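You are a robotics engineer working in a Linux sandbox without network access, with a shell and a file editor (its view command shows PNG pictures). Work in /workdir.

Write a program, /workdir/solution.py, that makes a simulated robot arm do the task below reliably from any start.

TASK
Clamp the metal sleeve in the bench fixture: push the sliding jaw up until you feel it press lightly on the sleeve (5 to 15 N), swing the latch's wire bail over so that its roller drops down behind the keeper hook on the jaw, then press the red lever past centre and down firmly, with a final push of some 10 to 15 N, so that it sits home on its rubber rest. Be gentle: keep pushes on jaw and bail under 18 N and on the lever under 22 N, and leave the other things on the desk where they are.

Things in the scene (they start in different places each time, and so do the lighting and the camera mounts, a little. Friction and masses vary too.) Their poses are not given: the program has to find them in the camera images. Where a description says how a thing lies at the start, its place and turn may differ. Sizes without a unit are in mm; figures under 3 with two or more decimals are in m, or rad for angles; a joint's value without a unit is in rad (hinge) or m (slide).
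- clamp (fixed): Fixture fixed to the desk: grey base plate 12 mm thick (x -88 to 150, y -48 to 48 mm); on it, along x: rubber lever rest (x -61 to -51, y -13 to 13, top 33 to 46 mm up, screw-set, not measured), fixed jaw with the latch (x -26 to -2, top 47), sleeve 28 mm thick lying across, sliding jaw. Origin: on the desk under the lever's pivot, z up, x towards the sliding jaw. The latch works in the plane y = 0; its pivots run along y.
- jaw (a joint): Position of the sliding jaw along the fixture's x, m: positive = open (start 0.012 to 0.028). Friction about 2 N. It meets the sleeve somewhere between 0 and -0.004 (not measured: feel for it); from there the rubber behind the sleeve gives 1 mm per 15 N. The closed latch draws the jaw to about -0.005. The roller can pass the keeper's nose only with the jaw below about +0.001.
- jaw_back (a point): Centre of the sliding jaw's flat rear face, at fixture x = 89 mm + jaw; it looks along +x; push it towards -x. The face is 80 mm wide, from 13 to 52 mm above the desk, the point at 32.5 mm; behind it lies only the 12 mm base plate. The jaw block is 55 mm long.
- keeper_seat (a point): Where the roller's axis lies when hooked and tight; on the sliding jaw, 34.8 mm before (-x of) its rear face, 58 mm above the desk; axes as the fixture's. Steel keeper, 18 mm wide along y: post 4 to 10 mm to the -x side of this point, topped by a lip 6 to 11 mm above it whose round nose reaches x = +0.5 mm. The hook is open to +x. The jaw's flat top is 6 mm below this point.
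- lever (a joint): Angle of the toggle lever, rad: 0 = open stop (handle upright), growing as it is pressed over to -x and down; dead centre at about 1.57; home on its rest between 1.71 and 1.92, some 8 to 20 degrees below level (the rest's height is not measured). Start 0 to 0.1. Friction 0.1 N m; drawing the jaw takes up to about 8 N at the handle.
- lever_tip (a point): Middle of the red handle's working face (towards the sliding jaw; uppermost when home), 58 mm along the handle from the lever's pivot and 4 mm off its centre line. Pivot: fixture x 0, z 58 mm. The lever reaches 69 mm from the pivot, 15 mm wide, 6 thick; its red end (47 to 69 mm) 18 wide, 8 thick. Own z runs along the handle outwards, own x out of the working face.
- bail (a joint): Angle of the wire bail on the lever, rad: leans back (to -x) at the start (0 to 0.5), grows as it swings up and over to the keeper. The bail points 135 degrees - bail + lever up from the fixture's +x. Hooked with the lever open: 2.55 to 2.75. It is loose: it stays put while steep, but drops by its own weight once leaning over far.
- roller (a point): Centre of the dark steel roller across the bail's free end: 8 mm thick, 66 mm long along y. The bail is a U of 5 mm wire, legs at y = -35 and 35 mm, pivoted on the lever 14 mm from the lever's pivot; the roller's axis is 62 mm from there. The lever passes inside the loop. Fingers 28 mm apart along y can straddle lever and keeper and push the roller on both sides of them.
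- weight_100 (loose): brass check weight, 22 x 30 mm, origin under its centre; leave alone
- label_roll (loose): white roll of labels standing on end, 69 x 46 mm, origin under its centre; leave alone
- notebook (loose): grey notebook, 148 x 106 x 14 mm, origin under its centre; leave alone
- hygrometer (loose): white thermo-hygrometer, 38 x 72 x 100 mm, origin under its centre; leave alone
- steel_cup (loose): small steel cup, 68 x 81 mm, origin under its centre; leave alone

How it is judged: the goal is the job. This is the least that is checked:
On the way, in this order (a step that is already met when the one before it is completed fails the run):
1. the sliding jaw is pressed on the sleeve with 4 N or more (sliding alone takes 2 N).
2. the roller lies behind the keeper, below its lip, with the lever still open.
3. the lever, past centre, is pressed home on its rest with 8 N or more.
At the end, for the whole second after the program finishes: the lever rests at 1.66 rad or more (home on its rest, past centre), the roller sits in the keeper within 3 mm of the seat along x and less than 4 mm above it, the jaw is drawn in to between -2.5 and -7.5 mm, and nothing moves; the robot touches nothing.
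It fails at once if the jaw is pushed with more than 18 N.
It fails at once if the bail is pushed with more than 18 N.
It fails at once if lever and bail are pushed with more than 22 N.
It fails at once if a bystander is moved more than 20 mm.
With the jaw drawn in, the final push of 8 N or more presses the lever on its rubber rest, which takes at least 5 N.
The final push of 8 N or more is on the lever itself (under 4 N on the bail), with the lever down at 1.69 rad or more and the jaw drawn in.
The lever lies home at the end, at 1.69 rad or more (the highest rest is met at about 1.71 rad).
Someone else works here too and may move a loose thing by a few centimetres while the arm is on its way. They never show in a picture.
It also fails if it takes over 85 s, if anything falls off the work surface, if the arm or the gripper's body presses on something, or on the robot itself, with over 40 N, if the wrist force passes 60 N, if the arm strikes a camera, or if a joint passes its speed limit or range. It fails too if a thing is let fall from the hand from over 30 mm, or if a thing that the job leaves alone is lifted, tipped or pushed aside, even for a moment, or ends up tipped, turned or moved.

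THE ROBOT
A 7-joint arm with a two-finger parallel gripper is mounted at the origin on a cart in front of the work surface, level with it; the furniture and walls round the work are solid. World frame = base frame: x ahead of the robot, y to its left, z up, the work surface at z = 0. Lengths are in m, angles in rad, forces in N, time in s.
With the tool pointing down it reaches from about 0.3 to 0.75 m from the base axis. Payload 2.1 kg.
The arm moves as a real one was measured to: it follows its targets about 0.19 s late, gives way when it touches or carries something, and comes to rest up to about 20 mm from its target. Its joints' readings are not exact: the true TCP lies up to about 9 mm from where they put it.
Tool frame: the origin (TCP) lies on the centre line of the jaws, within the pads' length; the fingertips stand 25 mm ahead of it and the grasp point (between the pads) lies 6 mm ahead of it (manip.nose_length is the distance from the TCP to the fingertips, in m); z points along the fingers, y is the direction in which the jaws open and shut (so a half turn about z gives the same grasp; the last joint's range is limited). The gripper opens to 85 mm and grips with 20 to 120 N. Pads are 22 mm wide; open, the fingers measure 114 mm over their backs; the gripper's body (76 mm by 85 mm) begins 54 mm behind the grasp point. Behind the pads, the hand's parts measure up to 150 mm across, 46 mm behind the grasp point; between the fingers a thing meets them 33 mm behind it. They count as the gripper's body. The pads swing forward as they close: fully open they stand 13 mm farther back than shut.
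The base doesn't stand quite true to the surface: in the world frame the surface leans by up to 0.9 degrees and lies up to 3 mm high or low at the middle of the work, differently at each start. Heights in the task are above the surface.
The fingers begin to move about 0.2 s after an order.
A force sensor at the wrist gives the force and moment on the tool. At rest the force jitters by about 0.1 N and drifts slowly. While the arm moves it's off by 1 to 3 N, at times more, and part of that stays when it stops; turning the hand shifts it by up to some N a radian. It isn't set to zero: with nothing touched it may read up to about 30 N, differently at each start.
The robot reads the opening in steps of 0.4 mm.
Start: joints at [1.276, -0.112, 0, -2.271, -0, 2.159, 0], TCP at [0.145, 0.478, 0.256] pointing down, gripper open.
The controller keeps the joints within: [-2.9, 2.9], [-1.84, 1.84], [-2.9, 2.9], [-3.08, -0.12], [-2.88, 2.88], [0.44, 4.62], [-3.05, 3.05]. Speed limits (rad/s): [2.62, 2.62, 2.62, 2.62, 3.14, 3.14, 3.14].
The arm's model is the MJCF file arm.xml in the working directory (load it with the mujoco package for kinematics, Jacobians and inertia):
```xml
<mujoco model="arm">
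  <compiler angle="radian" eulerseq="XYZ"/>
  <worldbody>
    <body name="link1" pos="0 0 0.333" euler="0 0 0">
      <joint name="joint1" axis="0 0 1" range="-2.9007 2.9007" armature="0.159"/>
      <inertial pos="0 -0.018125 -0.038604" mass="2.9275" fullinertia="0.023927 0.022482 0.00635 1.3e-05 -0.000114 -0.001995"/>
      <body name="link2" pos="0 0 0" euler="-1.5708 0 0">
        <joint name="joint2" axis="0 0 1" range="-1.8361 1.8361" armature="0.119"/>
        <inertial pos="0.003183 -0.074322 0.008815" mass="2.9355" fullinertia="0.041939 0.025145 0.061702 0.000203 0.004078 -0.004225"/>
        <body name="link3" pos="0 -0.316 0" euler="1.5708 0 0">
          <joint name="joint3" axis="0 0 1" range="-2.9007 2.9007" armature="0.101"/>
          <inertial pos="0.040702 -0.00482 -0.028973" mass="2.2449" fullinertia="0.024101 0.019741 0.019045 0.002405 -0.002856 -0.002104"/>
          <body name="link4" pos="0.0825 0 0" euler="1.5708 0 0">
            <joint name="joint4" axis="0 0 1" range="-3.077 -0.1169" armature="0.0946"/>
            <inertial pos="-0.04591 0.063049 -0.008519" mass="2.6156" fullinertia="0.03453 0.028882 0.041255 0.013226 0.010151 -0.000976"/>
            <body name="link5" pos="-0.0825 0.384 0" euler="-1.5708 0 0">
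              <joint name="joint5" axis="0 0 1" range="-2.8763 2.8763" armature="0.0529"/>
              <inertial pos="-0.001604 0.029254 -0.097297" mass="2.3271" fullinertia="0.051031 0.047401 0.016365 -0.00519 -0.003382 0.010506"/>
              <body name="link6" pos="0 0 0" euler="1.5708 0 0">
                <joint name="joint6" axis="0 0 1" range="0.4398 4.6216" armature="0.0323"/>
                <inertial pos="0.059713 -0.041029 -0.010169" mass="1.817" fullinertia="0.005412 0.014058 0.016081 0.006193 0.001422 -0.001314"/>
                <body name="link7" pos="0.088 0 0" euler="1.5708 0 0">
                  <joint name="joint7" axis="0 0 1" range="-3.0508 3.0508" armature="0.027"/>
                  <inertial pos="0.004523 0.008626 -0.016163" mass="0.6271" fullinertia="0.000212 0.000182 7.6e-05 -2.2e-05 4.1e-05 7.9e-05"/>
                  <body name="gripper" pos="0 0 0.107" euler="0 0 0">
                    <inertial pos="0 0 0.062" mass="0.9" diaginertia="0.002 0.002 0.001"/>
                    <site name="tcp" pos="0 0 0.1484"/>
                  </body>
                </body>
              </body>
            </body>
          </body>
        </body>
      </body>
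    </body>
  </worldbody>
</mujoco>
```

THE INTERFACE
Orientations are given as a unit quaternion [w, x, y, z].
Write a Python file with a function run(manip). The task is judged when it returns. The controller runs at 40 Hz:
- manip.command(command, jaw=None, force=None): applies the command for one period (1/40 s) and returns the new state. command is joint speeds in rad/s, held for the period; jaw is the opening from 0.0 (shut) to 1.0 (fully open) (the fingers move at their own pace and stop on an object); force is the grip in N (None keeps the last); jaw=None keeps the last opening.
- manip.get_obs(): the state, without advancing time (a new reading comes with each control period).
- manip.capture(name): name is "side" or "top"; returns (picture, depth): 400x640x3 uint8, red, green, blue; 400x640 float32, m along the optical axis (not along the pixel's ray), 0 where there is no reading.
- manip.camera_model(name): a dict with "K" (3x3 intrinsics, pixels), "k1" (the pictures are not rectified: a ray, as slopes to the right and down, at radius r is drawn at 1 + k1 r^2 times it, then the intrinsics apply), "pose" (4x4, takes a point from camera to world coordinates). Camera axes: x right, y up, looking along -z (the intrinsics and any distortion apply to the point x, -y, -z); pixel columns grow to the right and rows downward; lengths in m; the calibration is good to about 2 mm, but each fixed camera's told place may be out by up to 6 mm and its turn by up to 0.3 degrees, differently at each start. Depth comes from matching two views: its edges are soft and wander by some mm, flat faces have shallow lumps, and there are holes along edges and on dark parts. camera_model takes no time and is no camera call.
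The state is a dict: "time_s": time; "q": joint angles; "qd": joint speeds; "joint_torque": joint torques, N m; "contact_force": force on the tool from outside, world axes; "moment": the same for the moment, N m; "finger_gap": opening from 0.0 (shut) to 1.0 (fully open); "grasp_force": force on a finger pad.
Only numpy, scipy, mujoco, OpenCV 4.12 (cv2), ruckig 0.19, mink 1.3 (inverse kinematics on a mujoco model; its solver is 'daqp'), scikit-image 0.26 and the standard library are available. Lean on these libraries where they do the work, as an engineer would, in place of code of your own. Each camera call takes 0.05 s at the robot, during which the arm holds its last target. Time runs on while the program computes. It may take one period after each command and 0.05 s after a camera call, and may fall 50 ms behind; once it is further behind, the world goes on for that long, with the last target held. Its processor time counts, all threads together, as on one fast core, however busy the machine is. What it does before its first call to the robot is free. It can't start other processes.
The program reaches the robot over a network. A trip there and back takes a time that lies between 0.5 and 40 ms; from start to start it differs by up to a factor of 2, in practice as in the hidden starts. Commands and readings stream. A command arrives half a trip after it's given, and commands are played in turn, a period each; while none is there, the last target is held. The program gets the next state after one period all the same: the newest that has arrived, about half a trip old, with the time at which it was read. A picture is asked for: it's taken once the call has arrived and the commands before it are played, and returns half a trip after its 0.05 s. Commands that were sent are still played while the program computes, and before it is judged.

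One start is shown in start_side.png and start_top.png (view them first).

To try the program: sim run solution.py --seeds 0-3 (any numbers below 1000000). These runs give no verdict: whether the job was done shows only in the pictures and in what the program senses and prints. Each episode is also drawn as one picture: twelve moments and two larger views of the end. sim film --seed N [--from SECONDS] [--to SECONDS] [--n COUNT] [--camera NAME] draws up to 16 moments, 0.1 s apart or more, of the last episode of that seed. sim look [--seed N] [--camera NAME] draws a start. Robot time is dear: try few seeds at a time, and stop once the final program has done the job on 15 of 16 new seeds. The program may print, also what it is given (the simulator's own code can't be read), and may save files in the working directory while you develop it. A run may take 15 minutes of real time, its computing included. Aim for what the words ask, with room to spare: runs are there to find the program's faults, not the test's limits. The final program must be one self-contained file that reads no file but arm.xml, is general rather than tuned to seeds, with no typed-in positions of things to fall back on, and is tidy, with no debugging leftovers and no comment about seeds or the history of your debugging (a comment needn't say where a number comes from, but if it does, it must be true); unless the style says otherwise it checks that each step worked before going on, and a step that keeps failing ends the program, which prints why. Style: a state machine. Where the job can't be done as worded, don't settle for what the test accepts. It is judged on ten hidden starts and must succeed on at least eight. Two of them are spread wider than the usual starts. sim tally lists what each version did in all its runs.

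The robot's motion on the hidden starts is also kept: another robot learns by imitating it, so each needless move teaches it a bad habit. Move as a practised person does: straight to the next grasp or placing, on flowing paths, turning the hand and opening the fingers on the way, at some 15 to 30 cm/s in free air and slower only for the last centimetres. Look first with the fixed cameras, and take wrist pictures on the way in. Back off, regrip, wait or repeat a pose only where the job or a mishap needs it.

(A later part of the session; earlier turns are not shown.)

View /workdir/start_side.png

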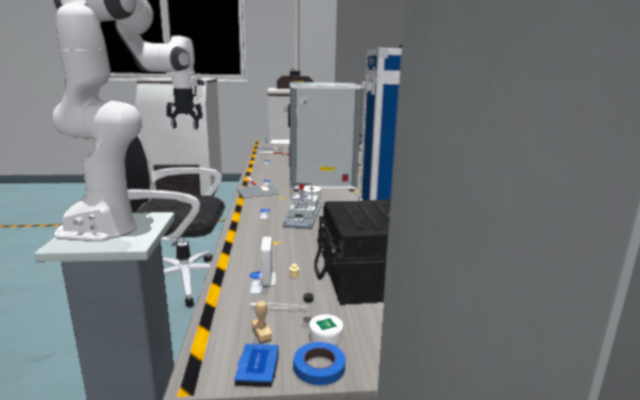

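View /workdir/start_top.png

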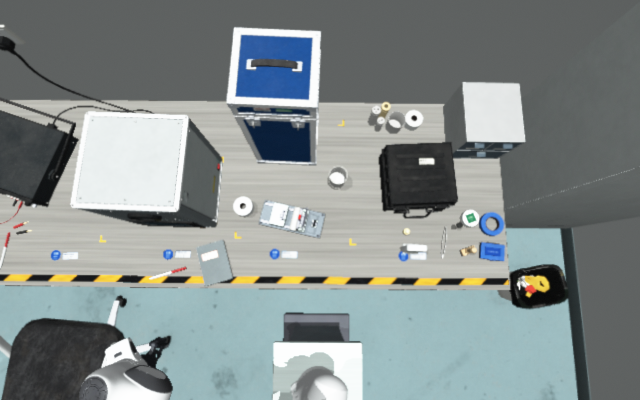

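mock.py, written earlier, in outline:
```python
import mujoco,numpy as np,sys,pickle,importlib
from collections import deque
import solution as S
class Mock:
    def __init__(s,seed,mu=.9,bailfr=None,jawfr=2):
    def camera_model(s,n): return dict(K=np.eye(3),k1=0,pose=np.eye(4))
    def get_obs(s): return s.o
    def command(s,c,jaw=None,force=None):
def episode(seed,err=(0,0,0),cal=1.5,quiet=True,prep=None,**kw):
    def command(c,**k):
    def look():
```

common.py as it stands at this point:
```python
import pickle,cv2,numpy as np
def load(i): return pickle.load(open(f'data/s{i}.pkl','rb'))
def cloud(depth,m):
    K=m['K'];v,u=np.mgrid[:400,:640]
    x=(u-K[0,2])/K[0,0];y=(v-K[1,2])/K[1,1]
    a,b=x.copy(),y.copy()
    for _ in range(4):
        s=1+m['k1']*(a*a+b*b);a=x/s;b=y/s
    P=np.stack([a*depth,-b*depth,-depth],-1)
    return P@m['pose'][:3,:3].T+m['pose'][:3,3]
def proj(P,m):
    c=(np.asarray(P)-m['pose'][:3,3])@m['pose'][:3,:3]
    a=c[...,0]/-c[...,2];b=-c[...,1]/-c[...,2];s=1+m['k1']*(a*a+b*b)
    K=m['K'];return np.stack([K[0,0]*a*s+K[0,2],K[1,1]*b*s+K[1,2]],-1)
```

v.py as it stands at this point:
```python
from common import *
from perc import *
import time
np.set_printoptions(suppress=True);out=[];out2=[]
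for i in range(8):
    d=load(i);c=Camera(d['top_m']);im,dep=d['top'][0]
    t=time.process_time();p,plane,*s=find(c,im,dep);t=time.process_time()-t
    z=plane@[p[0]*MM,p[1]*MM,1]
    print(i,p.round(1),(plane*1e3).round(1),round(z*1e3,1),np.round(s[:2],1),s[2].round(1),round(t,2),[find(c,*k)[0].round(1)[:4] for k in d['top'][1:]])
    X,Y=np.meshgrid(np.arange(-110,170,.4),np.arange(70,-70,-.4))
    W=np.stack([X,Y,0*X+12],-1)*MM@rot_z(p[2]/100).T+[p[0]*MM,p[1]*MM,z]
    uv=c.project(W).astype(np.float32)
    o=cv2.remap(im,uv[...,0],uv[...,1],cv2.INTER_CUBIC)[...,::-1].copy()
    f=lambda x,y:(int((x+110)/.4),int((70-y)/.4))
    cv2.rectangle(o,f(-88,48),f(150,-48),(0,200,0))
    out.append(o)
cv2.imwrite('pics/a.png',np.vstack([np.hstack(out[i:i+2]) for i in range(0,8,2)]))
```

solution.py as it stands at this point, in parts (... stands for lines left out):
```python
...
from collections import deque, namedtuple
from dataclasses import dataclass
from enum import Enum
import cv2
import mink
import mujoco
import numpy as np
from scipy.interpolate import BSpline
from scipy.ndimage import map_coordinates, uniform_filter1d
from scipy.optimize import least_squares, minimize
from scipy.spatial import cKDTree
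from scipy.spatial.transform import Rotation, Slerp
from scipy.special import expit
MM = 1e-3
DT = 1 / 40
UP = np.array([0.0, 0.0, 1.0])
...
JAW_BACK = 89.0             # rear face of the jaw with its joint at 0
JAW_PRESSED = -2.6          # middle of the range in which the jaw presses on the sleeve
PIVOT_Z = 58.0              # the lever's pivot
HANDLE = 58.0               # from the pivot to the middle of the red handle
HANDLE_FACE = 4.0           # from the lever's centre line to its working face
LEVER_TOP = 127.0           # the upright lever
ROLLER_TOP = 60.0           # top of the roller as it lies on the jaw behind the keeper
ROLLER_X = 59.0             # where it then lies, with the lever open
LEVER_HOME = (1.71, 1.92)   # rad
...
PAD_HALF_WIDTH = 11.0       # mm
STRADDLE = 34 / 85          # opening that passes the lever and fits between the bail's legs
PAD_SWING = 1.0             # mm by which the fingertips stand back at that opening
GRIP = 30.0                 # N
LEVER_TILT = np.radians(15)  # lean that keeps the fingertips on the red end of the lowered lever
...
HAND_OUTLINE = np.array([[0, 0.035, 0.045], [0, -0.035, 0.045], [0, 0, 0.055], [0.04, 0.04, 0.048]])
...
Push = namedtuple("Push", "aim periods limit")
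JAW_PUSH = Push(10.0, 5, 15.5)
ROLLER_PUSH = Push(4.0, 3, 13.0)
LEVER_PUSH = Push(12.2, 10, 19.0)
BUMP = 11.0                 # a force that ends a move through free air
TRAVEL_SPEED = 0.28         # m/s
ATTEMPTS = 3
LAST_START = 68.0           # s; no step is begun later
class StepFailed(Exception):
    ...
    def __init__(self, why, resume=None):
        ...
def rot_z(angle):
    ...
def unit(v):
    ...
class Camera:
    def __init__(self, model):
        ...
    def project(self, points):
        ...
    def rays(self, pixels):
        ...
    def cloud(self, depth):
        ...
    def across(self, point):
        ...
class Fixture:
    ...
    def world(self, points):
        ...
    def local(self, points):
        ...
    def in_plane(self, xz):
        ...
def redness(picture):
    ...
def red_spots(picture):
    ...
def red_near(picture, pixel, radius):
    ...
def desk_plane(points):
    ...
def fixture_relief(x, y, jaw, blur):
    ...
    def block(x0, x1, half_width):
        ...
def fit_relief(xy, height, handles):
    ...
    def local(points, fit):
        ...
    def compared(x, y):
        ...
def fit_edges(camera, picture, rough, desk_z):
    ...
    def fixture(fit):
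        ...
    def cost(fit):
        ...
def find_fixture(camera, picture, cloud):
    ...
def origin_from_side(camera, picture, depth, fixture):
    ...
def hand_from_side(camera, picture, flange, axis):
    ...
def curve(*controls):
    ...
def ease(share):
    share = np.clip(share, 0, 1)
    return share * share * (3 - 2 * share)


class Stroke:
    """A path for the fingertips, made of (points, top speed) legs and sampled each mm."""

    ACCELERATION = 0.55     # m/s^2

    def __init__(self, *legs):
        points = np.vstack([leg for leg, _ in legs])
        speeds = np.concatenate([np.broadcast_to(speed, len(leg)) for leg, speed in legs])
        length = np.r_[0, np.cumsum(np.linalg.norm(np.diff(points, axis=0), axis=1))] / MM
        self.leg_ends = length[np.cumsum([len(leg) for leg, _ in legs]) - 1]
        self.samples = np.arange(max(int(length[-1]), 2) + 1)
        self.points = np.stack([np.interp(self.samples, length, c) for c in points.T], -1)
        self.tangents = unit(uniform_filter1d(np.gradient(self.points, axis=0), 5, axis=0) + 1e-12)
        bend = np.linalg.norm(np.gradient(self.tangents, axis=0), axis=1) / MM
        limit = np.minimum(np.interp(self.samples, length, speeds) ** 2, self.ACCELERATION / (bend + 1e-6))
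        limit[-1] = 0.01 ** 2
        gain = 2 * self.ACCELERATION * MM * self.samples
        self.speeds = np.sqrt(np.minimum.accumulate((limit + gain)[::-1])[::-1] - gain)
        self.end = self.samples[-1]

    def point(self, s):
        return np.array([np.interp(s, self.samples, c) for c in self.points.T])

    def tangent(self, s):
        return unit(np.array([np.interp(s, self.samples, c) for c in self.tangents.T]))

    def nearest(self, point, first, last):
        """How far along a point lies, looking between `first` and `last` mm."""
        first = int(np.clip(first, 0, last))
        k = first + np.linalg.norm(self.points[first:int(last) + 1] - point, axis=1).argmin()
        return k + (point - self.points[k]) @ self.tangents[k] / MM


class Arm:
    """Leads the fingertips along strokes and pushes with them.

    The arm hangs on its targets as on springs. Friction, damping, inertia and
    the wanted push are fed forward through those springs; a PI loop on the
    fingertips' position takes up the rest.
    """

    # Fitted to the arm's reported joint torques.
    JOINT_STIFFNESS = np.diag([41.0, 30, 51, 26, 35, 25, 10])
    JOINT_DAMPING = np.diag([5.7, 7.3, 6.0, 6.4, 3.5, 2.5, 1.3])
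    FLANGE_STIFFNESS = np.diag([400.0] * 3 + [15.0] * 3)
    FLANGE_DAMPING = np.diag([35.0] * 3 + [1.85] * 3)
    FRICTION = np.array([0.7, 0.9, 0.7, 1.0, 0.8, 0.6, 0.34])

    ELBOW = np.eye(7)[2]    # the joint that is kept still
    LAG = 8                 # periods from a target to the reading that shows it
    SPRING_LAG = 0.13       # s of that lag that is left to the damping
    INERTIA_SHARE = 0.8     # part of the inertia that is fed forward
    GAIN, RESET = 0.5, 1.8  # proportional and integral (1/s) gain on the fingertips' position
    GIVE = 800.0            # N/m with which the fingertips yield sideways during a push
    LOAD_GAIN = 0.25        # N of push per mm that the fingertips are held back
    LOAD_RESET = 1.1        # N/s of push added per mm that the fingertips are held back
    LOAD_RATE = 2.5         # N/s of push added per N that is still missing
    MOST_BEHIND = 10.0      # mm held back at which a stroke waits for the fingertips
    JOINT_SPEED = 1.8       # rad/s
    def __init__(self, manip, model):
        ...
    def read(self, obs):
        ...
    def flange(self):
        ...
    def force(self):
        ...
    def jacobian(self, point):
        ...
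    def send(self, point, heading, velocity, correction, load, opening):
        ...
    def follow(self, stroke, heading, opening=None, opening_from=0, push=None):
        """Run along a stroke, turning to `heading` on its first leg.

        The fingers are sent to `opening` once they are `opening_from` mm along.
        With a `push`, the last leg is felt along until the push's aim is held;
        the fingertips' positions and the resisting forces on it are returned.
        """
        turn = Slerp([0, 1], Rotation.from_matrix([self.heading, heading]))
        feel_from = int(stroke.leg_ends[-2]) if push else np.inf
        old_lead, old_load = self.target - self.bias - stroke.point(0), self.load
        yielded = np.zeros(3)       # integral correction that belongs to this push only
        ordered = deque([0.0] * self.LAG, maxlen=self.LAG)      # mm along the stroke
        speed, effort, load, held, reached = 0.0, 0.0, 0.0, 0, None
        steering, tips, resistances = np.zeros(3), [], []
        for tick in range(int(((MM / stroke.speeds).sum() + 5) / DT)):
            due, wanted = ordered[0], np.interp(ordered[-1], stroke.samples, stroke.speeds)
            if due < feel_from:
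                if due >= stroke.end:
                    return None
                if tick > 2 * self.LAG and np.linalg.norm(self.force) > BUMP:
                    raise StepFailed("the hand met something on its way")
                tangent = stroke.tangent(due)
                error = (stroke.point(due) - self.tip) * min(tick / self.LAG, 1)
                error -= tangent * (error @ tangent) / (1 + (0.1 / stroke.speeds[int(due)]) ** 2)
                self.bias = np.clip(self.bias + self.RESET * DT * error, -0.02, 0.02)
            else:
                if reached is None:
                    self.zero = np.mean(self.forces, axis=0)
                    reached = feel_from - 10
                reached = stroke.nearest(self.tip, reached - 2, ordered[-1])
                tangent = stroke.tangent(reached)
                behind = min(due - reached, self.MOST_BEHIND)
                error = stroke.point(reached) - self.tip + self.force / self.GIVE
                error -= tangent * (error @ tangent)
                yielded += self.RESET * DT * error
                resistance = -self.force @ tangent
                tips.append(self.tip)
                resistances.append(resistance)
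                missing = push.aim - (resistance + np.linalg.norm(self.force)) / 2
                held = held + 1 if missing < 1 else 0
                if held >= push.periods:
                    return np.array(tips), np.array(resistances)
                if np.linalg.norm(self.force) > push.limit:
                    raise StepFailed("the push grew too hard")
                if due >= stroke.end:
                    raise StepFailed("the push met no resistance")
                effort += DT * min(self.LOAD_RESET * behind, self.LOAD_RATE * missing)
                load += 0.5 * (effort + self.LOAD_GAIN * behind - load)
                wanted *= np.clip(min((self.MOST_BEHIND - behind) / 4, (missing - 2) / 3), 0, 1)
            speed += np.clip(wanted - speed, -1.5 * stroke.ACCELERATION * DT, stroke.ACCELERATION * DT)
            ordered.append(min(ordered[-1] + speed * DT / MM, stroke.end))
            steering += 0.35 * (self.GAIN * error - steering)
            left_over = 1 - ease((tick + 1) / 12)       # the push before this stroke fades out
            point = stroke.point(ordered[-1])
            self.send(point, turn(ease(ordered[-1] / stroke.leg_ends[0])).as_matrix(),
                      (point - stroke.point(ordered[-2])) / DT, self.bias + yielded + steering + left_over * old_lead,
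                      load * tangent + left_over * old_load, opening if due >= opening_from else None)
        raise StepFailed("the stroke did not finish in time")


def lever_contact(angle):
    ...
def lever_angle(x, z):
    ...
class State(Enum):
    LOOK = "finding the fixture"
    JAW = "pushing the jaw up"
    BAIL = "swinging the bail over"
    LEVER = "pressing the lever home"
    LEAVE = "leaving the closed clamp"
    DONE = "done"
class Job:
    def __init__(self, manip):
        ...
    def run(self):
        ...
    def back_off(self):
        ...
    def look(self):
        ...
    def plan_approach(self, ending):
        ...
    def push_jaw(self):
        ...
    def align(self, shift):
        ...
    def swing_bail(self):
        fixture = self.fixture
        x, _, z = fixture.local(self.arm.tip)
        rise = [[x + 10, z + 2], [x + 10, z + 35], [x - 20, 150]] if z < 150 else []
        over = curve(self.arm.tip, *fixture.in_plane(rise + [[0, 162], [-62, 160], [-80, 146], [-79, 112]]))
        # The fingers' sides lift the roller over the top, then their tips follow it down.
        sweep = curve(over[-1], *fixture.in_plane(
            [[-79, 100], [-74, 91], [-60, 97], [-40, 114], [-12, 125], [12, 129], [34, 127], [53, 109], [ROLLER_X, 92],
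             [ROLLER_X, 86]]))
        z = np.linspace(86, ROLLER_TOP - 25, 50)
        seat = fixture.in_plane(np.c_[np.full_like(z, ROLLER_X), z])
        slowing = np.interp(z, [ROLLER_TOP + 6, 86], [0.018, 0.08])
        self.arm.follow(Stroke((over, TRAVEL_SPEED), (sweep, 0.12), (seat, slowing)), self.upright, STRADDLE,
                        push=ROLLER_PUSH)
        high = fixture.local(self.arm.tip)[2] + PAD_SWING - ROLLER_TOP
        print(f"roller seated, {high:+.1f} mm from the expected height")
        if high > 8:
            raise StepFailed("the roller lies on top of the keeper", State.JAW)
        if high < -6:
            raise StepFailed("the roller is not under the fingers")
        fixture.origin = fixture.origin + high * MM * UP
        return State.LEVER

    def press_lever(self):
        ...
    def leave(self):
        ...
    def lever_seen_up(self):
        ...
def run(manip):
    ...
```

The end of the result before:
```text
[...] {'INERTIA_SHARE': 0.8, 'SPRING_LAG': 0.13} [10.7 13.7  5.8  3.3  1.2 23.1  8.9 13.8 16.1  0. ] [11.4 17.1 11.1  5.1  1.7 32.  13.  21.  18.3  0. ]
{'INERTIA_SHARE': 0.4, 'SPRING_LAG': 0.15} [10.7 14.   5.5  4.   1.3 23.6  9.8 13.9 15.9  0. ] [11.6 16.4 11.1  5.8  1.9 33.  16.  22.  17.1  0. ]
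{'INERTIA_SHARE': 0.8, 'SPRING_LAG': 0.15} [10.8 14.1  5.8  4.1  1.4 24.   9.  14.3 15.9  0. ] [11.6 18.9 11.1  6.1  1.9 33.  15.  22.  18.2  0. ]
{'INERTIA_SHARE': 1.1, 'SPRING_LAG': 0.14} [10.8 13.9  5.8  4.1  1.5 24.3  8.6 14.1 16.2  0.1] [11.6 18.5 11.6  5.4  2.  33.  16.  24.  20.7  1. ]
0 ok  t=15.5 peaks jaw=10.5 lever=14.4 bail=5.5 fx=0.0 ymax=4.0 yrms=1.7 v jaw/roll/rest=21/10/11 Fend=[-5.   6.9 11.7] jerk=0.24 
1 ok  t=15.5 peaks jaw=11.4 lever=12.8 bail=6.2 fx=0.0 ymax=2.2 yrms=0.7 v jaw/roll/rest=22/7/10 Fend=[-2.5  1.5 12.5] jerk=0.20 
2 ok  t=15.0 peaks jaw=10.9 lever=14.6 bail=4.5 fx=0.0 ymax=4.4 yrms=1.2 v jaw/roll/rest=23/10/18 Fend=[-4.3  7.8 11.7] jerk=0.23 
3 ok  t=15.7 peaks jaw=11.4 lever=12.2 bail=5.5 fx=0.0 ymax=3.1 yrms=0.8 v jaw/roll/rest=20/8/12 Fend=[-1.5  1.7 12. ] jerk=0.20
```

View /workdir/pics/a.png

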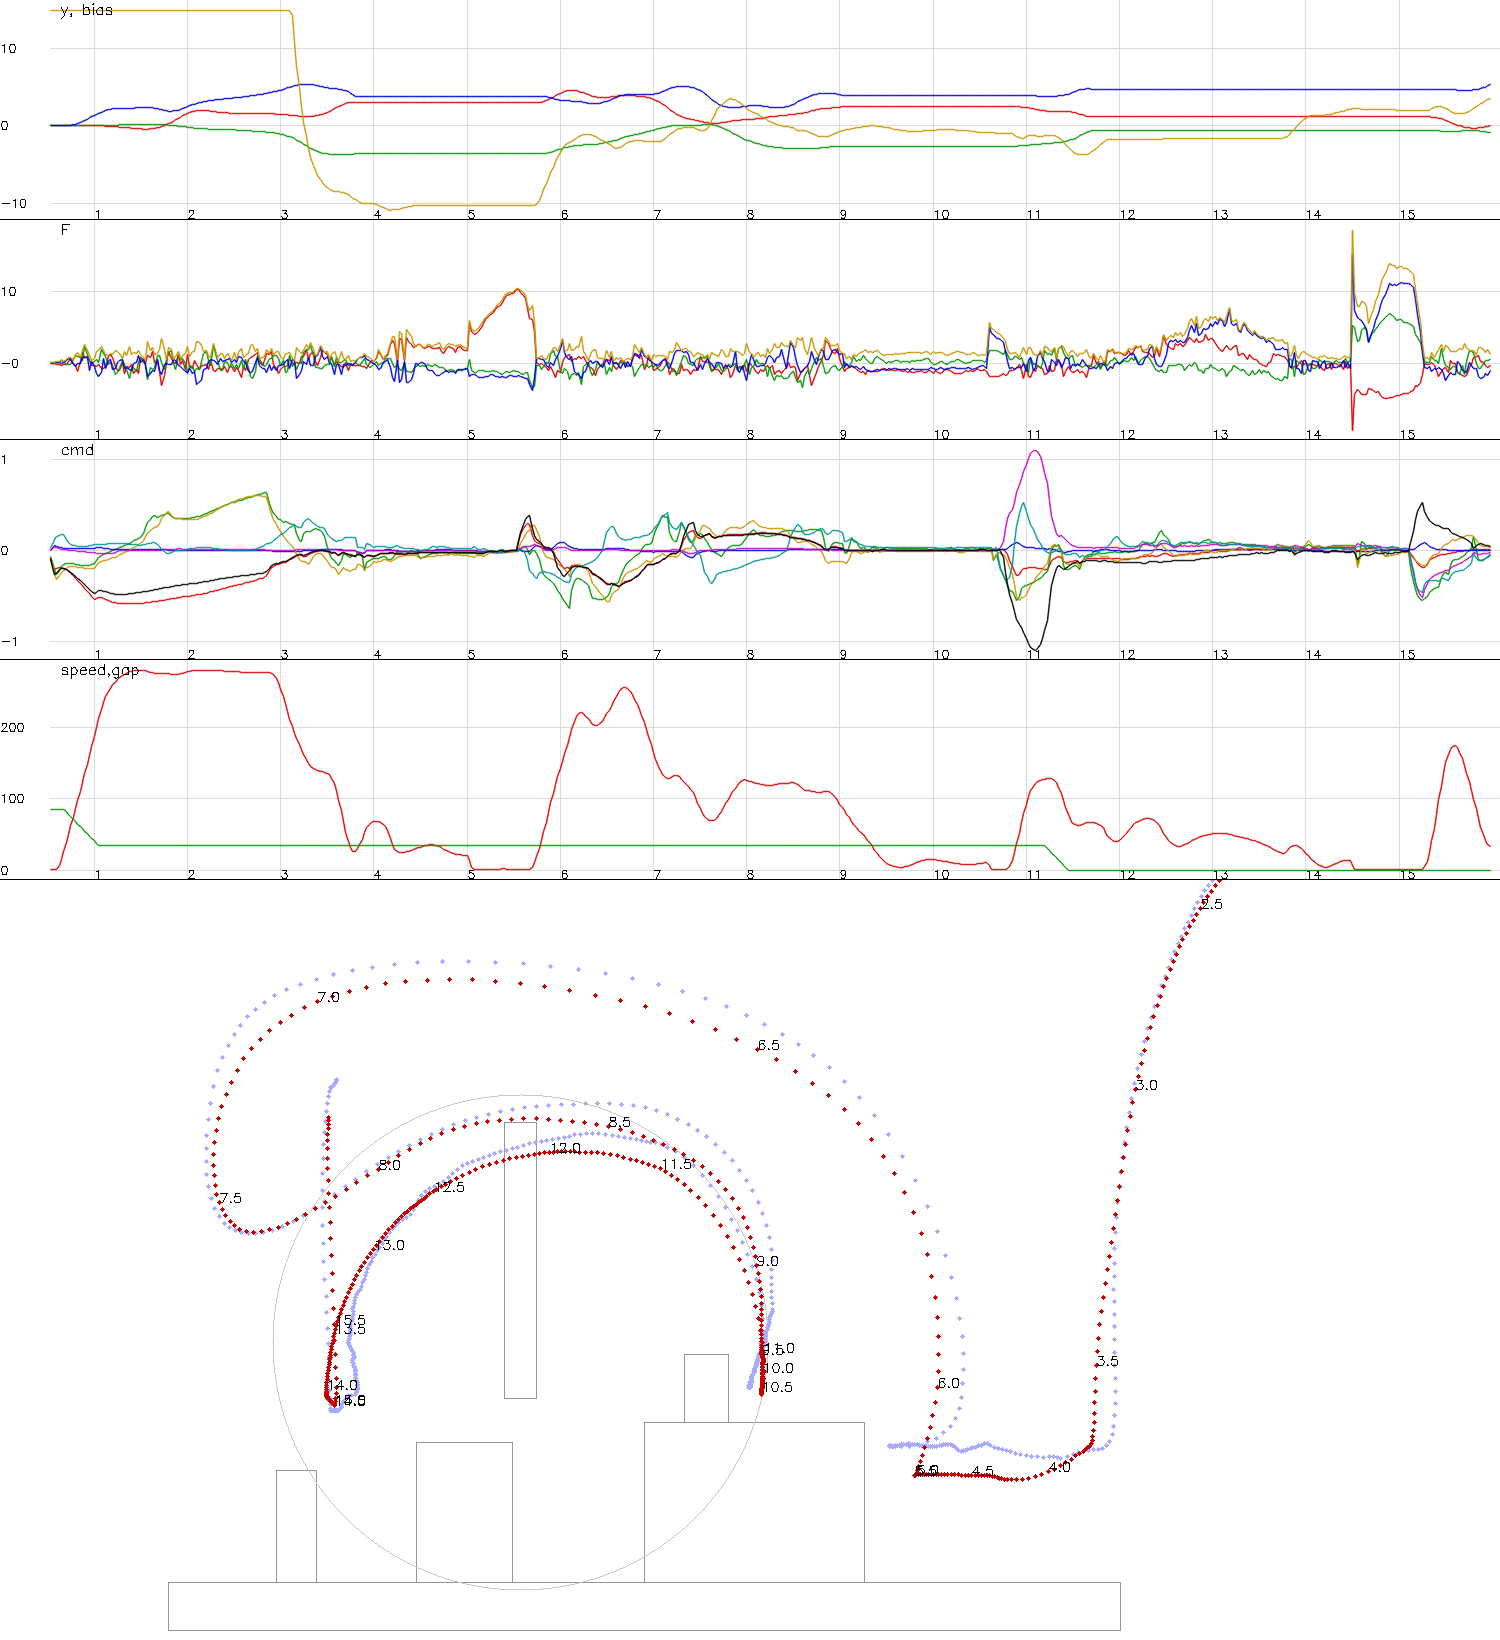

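```bash
cd /workdir; python - <<'E'
s=open('solution.py').read()
s=s.replace("INERTIA_SHARE = 0.8","INERTIA_SHARE = 0.5").replace("(missing - 2) / 3)","(missing / push.aim - 0.2) / 0.3)").replace("[0.018, 0.08]","[0.013, 0.08]")
open('solution.py','w').write(s)
E
cat > stress.py <<'E'
import mock,numpy as np
from multiprocessing import Pool
def hook(kind):
    def prep(w):
        c=w.command;st={}
        def cmd(*a,**k):
            if not st and kind=='jawback' and w.d.qpos[9]>.9: w.d.qpos[7]=.008;st[0]=1
            if not st and kind=='bailback' and w.d.qpos[9]>2.5: w.d.qpos[9]=.2;w.d.qvel[9]=0;st[0]=1
            return c(*a,**k)
        w.command=cmd
    return prep
def one(a):
    s,kw=a;k=dict(kw)
    if 'prep' in k:k['prep']=hook(k['prep'])
    o=mock.episode(s,**k);return str(kw)+' '+o[:o.index('ymax')]+o[o.index('jerk')+9:]
C=[dict(err=e,cal=0) for e in[(0,7,0),(0,-7,0),(0,12,0),(0,0,5),(0,0,-5),(0,0,10),(0,0,-10),(5,0,0),(-5,0,0)]]+[dict(bailfr=.04),dict(bailfr=.04,mu=1.5),dict(mu=.3),dict(jawfr=4),dict(prep='jawback'),dict(prep='bailback')]
if __name__=='__main__': print('\n'.join(Pool(4).map(one,[(20+3*i+k,c) for i,c in enumerate(C) for k in range(3)],1)))
E
export OMP_NUM_THREADS=1 OPENBLAS_NUM_THREADS=1; python stress.py
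```

```text
{'err': (0, 7, 0), 'cal': 0} 20 ok  t=15.4 peaks jaw=9.8 lever=15.3 bail=8.2 fx=0.0  
{'err': (0, 7, 0), 'cal': 0} 21 ok  t=14.6 peaks jaw=10.5 lever=14.0 bail=6.5 fx=0.0  
{'err': (0, 7, 0), 'cal': 0} 22 ok  t=14.8 peaks jaw=10.2 lever=13.1 bail=8.2 fx=0.0  
{'err': (0, -7, 0), 'cal': 0} 23 ok  t=16.2 peaks jaw=11.0 lever=12.9 bail=7.3 fx=0.0  
{'err': (0, -7, 0), 'cal': 0} 24 ok  t=14.7 peaks jaw=10.7 lever=13.0 bail=10.0 fx=0.0  
{'err': (0, -7, 0), 'cal': 0} 25 BAD t=13.6 peaks jaw=11.1 lever=14.7 bail=1.4 fx=0.0  swinging the bail over failed: the hand met something on its way|swinging the bail over failed: the hand met something on its way|swinging the bail over failed: the hand met something on its way|stopped: swinging the bail over keeps failing
{'err': (0, 12, 0), 'cal': 0} 26 BAD t=13.3 peaks jaw=9.8 lever=15.6 bail=1.1 fx=0.0  swinging the bail over failed: the hand met something on its way|swinging the bail over failed: the hand met something on its way|swinging the bail over failed: the hand met something on its way|stopped: swinging the bail over keeps failing
{'err': (0, 12, 0), 'cal': 0} 27 BAD t=26.5 peaks jaw=11.5 lever=0.0 bail=0.6 fx=0.0  swinging the bail over failed: the roller lies on top of the keeper|swinging the bail over failed: the roller lies on top of the keeper|swinging the bail over failed: the roller lies on top of the keeper|stopped: swinging the bail over keeps failing
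{'err': (0, 12, 0), 'cal': 0} 28 ok  t=21.6 peaks jaw=36.5 lever=17.0 bail=20.9 fx=0.0  swinging the bail over failed: the hand met something on its way|swinging the bail over failed: the hand met something on its way
{'err': (0, 0, 5), 'cal': 0} 29 ok  t=16.5 peaks jaw=10.3 lever=12.7 bail=7.0 fx=0.0  
{'err': (0, 0, 5), 'cal': 0} 30 ok  t=15.1 peaks jaw=10.4 lever=12.2 bail=6.9 fx=0.0  
{'err': (0, 0, 5), 'cal': 0} 31 ok  t=16.1 peaks jaw=11.8 lever=12.4 bail=5.5 fx=0.0  
{'err': (0, 0, -5), 'cal': 0} 32 ok  t=14.0 peaks jaw=10.4 lever=17.0 bail=4.6 fx=0.0  
{'err': (0, 0, -5), 'cal': 0} 33 ok  t=15.5 peaks jaw=10.2 lever=13.3 bail=7.6 fx=0.0  
{'err': (0, 0, -5), 'cal': 0} 34 ok  t=14.8 peaks jaw=9.4 lever=13.4 bail=5.8 fx=0.0  
{'err': (0, 0, 10), 'cal': 0} 35 BAD t=21.2 peaks jaw=10.7 lever=0.0 bail=10.9 fx=0.0  swinging the bail over failed: the roller is not under the fingers|swinging the bail over failed: the hand met something on its way|swinging the bail over failed: the roller is not under the fingers|stopped: swinging the bail over keeps failing
{'err': (0, 0, 10), 'cal': 0} 36 BAD t=25.0 peaks jaw=10.7 lever=0.0 bail=5.2 fx=0.0  swinging the bail over failed: the roller is not under the fingers|swinging the bail over failed: the roller is not under the fingers|swinging the bail over failed: the roller is not under the fingers|stopped: swinging the bail over keeps failing
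{'err': (0, 0, 10), 'cal': 0} 37 BAD t=25.7 peaks jaw=10.5 lever=0.0 bail=3.2 fx=0.0  swinging the bail over failed: the roller is not under the fingers|swinging the bail over failed: the roller is not under the fingers|swinging the bail over failed: the roller is not under the fingers|stopped: swinging the bail over keeps failing
{'err': (0, 0, -10), 'cal': 0} 38 BAD t=25.8 peaks jaw=10.9 lever=0.0 bail=13.6 fx=0.0  swinging the bail over failed: the roller lies on top of the keeper|swinging the bail over failed: the roller lies on top of the keeper|swinging the bail over failed: the roller lies on top of the keeper|stopped: swinging the bail over keeps failing
{'err': (0, 0, -10), 'cal': 0} 39 BAD t=26.2 peaks jaw=11.0 lever=0.0 bail=15.8 fx=0.0  swinging the bail over failed: the roller lies on top of the keeper|swinging the bail over failed: the roller lies on top of the keeper|swinging the bail over failed: the roller lies on top of the keeper|stopped: swinging the bail over keeps failing
{'err': (0, 0, -10), 'cal': 0} 40 BAD t=26.6 peaks jaw=10.5 lever=0.0 bail=11.4 fx=0.0  swinging the bail over failed: the roller lies on top of the keeper|swinging the bail over failed: the roller lies on top of the keeper|swinging the bail over failed: the roller lies on top of the keeper|stopped: swinging the bail over keeps failing
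{'err': (5, 0, 0), 'cal': 0} 41 ok  t=15.2 peaks jaw=10.7 lever=13.5 bail=6.1 fx=0.0  
{'err': (5, 0, 0), 'cal': 0} 42 ok  t=15.1 peaks jaw=10.0 lever=13.5 bail=6.5 fx=0.0  
{'err': (5, 0, 0), 'cal': 0} 43 ok  t=15.7 peaks jaw=9.7 lever=13.0 bail=6.7 fx=0.0  
{'err': (-5, 0, 0), 'cal': 0} 44 ok  t=15.0 peaks jaw=10.5 lever=12.6 bail=8.0 fx=0.0  
{'err': (-5, 0, 0), 'cal': 0} 45 ok  t=15.3 peaks jaw=10.1 lever=13.7 bail=7.2 fx=0.0  
{'err': (-5, 0, 0), 'cal': 0} 46 ok  t=16.3 peaks jaw=10.5 lever=12.0 bail=7.3 fx=0.0  
{'bailfr': 0.04} 47 BAD t=16.1 peaks jaw=11.0 lever=17.0 bail=6.5 fx=0.0  
{'bailfr': 0.04} 48 BAD t=14.9 peaks jaw=11.2 lever=14.3 bail=7.5 fx=0.0  
{'bailfr': 0.04} 49 BAD t=15.4 peaks jaw=11.1 lever=13.3 bail=8.9 fx=0.0  
{'bailfr': 0.04, 'mu': 1.5} 50 BAD t=14.8 peaks jaw=11.2 lever=12.4 bail=6.6 fx=0.0  
{'bailfr': 0.04, 'mu': 1.5} 51 BAD t=16.1 peaks jaw=10.7 lever=11.7 bail=7.0 fx=0.0  
{'bailfr': 0.04, 'mu': 1.5} 52 BAD t=15.4 peaks jaw=10.7 lever=13.5 bail=9.6 fx=0.0  
{'mu': 0.3} 53 ok  t=14.7 peaks jaw=10.5 lever=16.0 bail=5.9 fx=0.0  
{'mu': 0.3} 54 ok  t=15.3 peaks jaw=11.6 lever=12.7 bail=6.3 fx=0.0  
{'mu': 0.3} 55 ok  t=15.2 peaks jaw=10.1 lever=14.7 bail=7.0 fx=0.0  
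{'jawfr': 4} 56 ok  t=15.7 peaks jaw=9.8 lever=12.2 bail=8.1 fx=0.0  
{'jawfr': 4} 57 ok  t=16.3 peaks jaw=10.1 lever=11.3 bail=9.0 fx=0.0  
{'jawfr': 4} 58 ok  t=15.7 peaks jaw=10.1 lever=13.1 bail=8.8 fx=0.0  
{'prep': 'jawback'} 59 ok  t=24.2 peaks jaw=10.2 lever=12.6 bail=11.2 fx=0.0  swinging the bail over failed: the roller lies on top of the keeper
{'prep': 'jawback'} 60 ok  t=27.8 peaks jaw=11.1 lever=12.4 bail=31.7 fx=0.0  swinging the bail over failed: the push grew too hard|swinging the bail over failed: the roller lies on top of the keeper
{'prep': 'jawback'} 61 ok  t=14.6 peaks jaw=11.2 lever=12.0 bail=12.2 fx=0.0  
{'prep': 'bailback'} 62 ok  t=20.3 peaks jaw=10.0 lever=12.5 bail=8.9 fx=0.0  swinging the bail over failed: the roller is not under the fingers
{'prep': 'bailback'} 63 ok  t=22.0 peaks jaw=9.8 lever=11.4 bail=6.7 fx=0.0  swinging the bail over failed: the roller is not under the fingers
{'prep': 'bailback'} 64 ok  t=22.1 peaks jaw=10.9 lever=13.9 bail=7.4 fx=0.0  swinging the bail over failed: the roller is not under the fingers
```

```bash
cd /workdir; cat > v.py <<'E'
from common import load
from solution import *
np.set_printoptions(precision=2,suppress=True,linewidth=200)
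for i in range(8):
    d=load(i);c=Camera(d['top_m']);s=Camera(d['side_m']);f=find_fixture(c,d['top'][0][0],c.cloud(d['top'][0][1]))
    h=f.world([0,0,116]);z=(h-s.centre)@s.axes[:,2];u,v=s.project(h).round().astype(int)
    for im,dep in d['side'][:2]:
        r=redness(im);sl=np.s_[v-9:v+10,u-9:u+10];x=dep[sl][r[sl]>.22]
        print(i,len(x),'holes',(x==0).sum(),np.percentile(x[x>0]-z,[0,25,50,75,100]) if (x>0).any() else None)
import glob,pickle,cv2,show
for fn in glob.glob('data/r_*'):
    d=pickle.load(open(fn,'rb'));n,o,(im,dep)=d['pics'][2];P,R=show.fk(o['q'])
    old=cv2.minMaxLoc
    def spy(m):
        r=old(m);print(fn,r[1],r[3]);return r
    cv2.minMaxLoc=spy;hand_from_side(Camera(d['mods']['side']),im,P-R[:,2]*.1734,R[:,2]);cv2.minMaxLoc=old
E
python v.py
```

```text
0 35 holes 13 [0.   0.02 0.05 0.14 0.27]
0 35 holes 34 [0.02 0.02 0.02 0.02 0.02]
1 43 holes 41 [0.02 0.03 0.03 0.03 0.04]
1 44 holes 24 [0.02 0.03 0.05 0.12 0.14]
2 21 holes 20 [0.02 0.02 0.02 0.02 0.02]
2 21 holes 17 [-0.    0.01  0.01  0.01  0.01]
3 35 holes 25 [0.02 0.03 0.04 0.05 0.06]
3 35 holes 27 [0.02 0.03 0.04 0.04 0.06]
4 25 holes 17 [0.01 0.02 0.03 0.03 0.04]
4 25 holes 2 [0.01 0.02 0.04 0.07 0.12]
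5 26 holes 12 [-0.    0.    0.02  0.05  0.11]
5 26 holes 18 [-0.01 -0.    0.    0.01  0.02]
6 25 holes 11 [-0.    0.01  0.01  0.02  0.07]
6 26 holes 15 [0.   0.02 0.02 0.04 0.05]
7 22 holes 13 [0.02 0.04 0.05 0.09 0.19]
7 22 holes 21 [0.25 0.25 0.25 0.25 0.25]
data/r_56_8.pkl 0.9597041010856628 (26, 31)
data/r_52_0.pkl 0.9342536330223083 (27, 34)
data/r_50_-5.pkl 0.9613286852836609 (21, 27)
data/r_49_3.pkl 0.9161490201950073 (23, 24)
```

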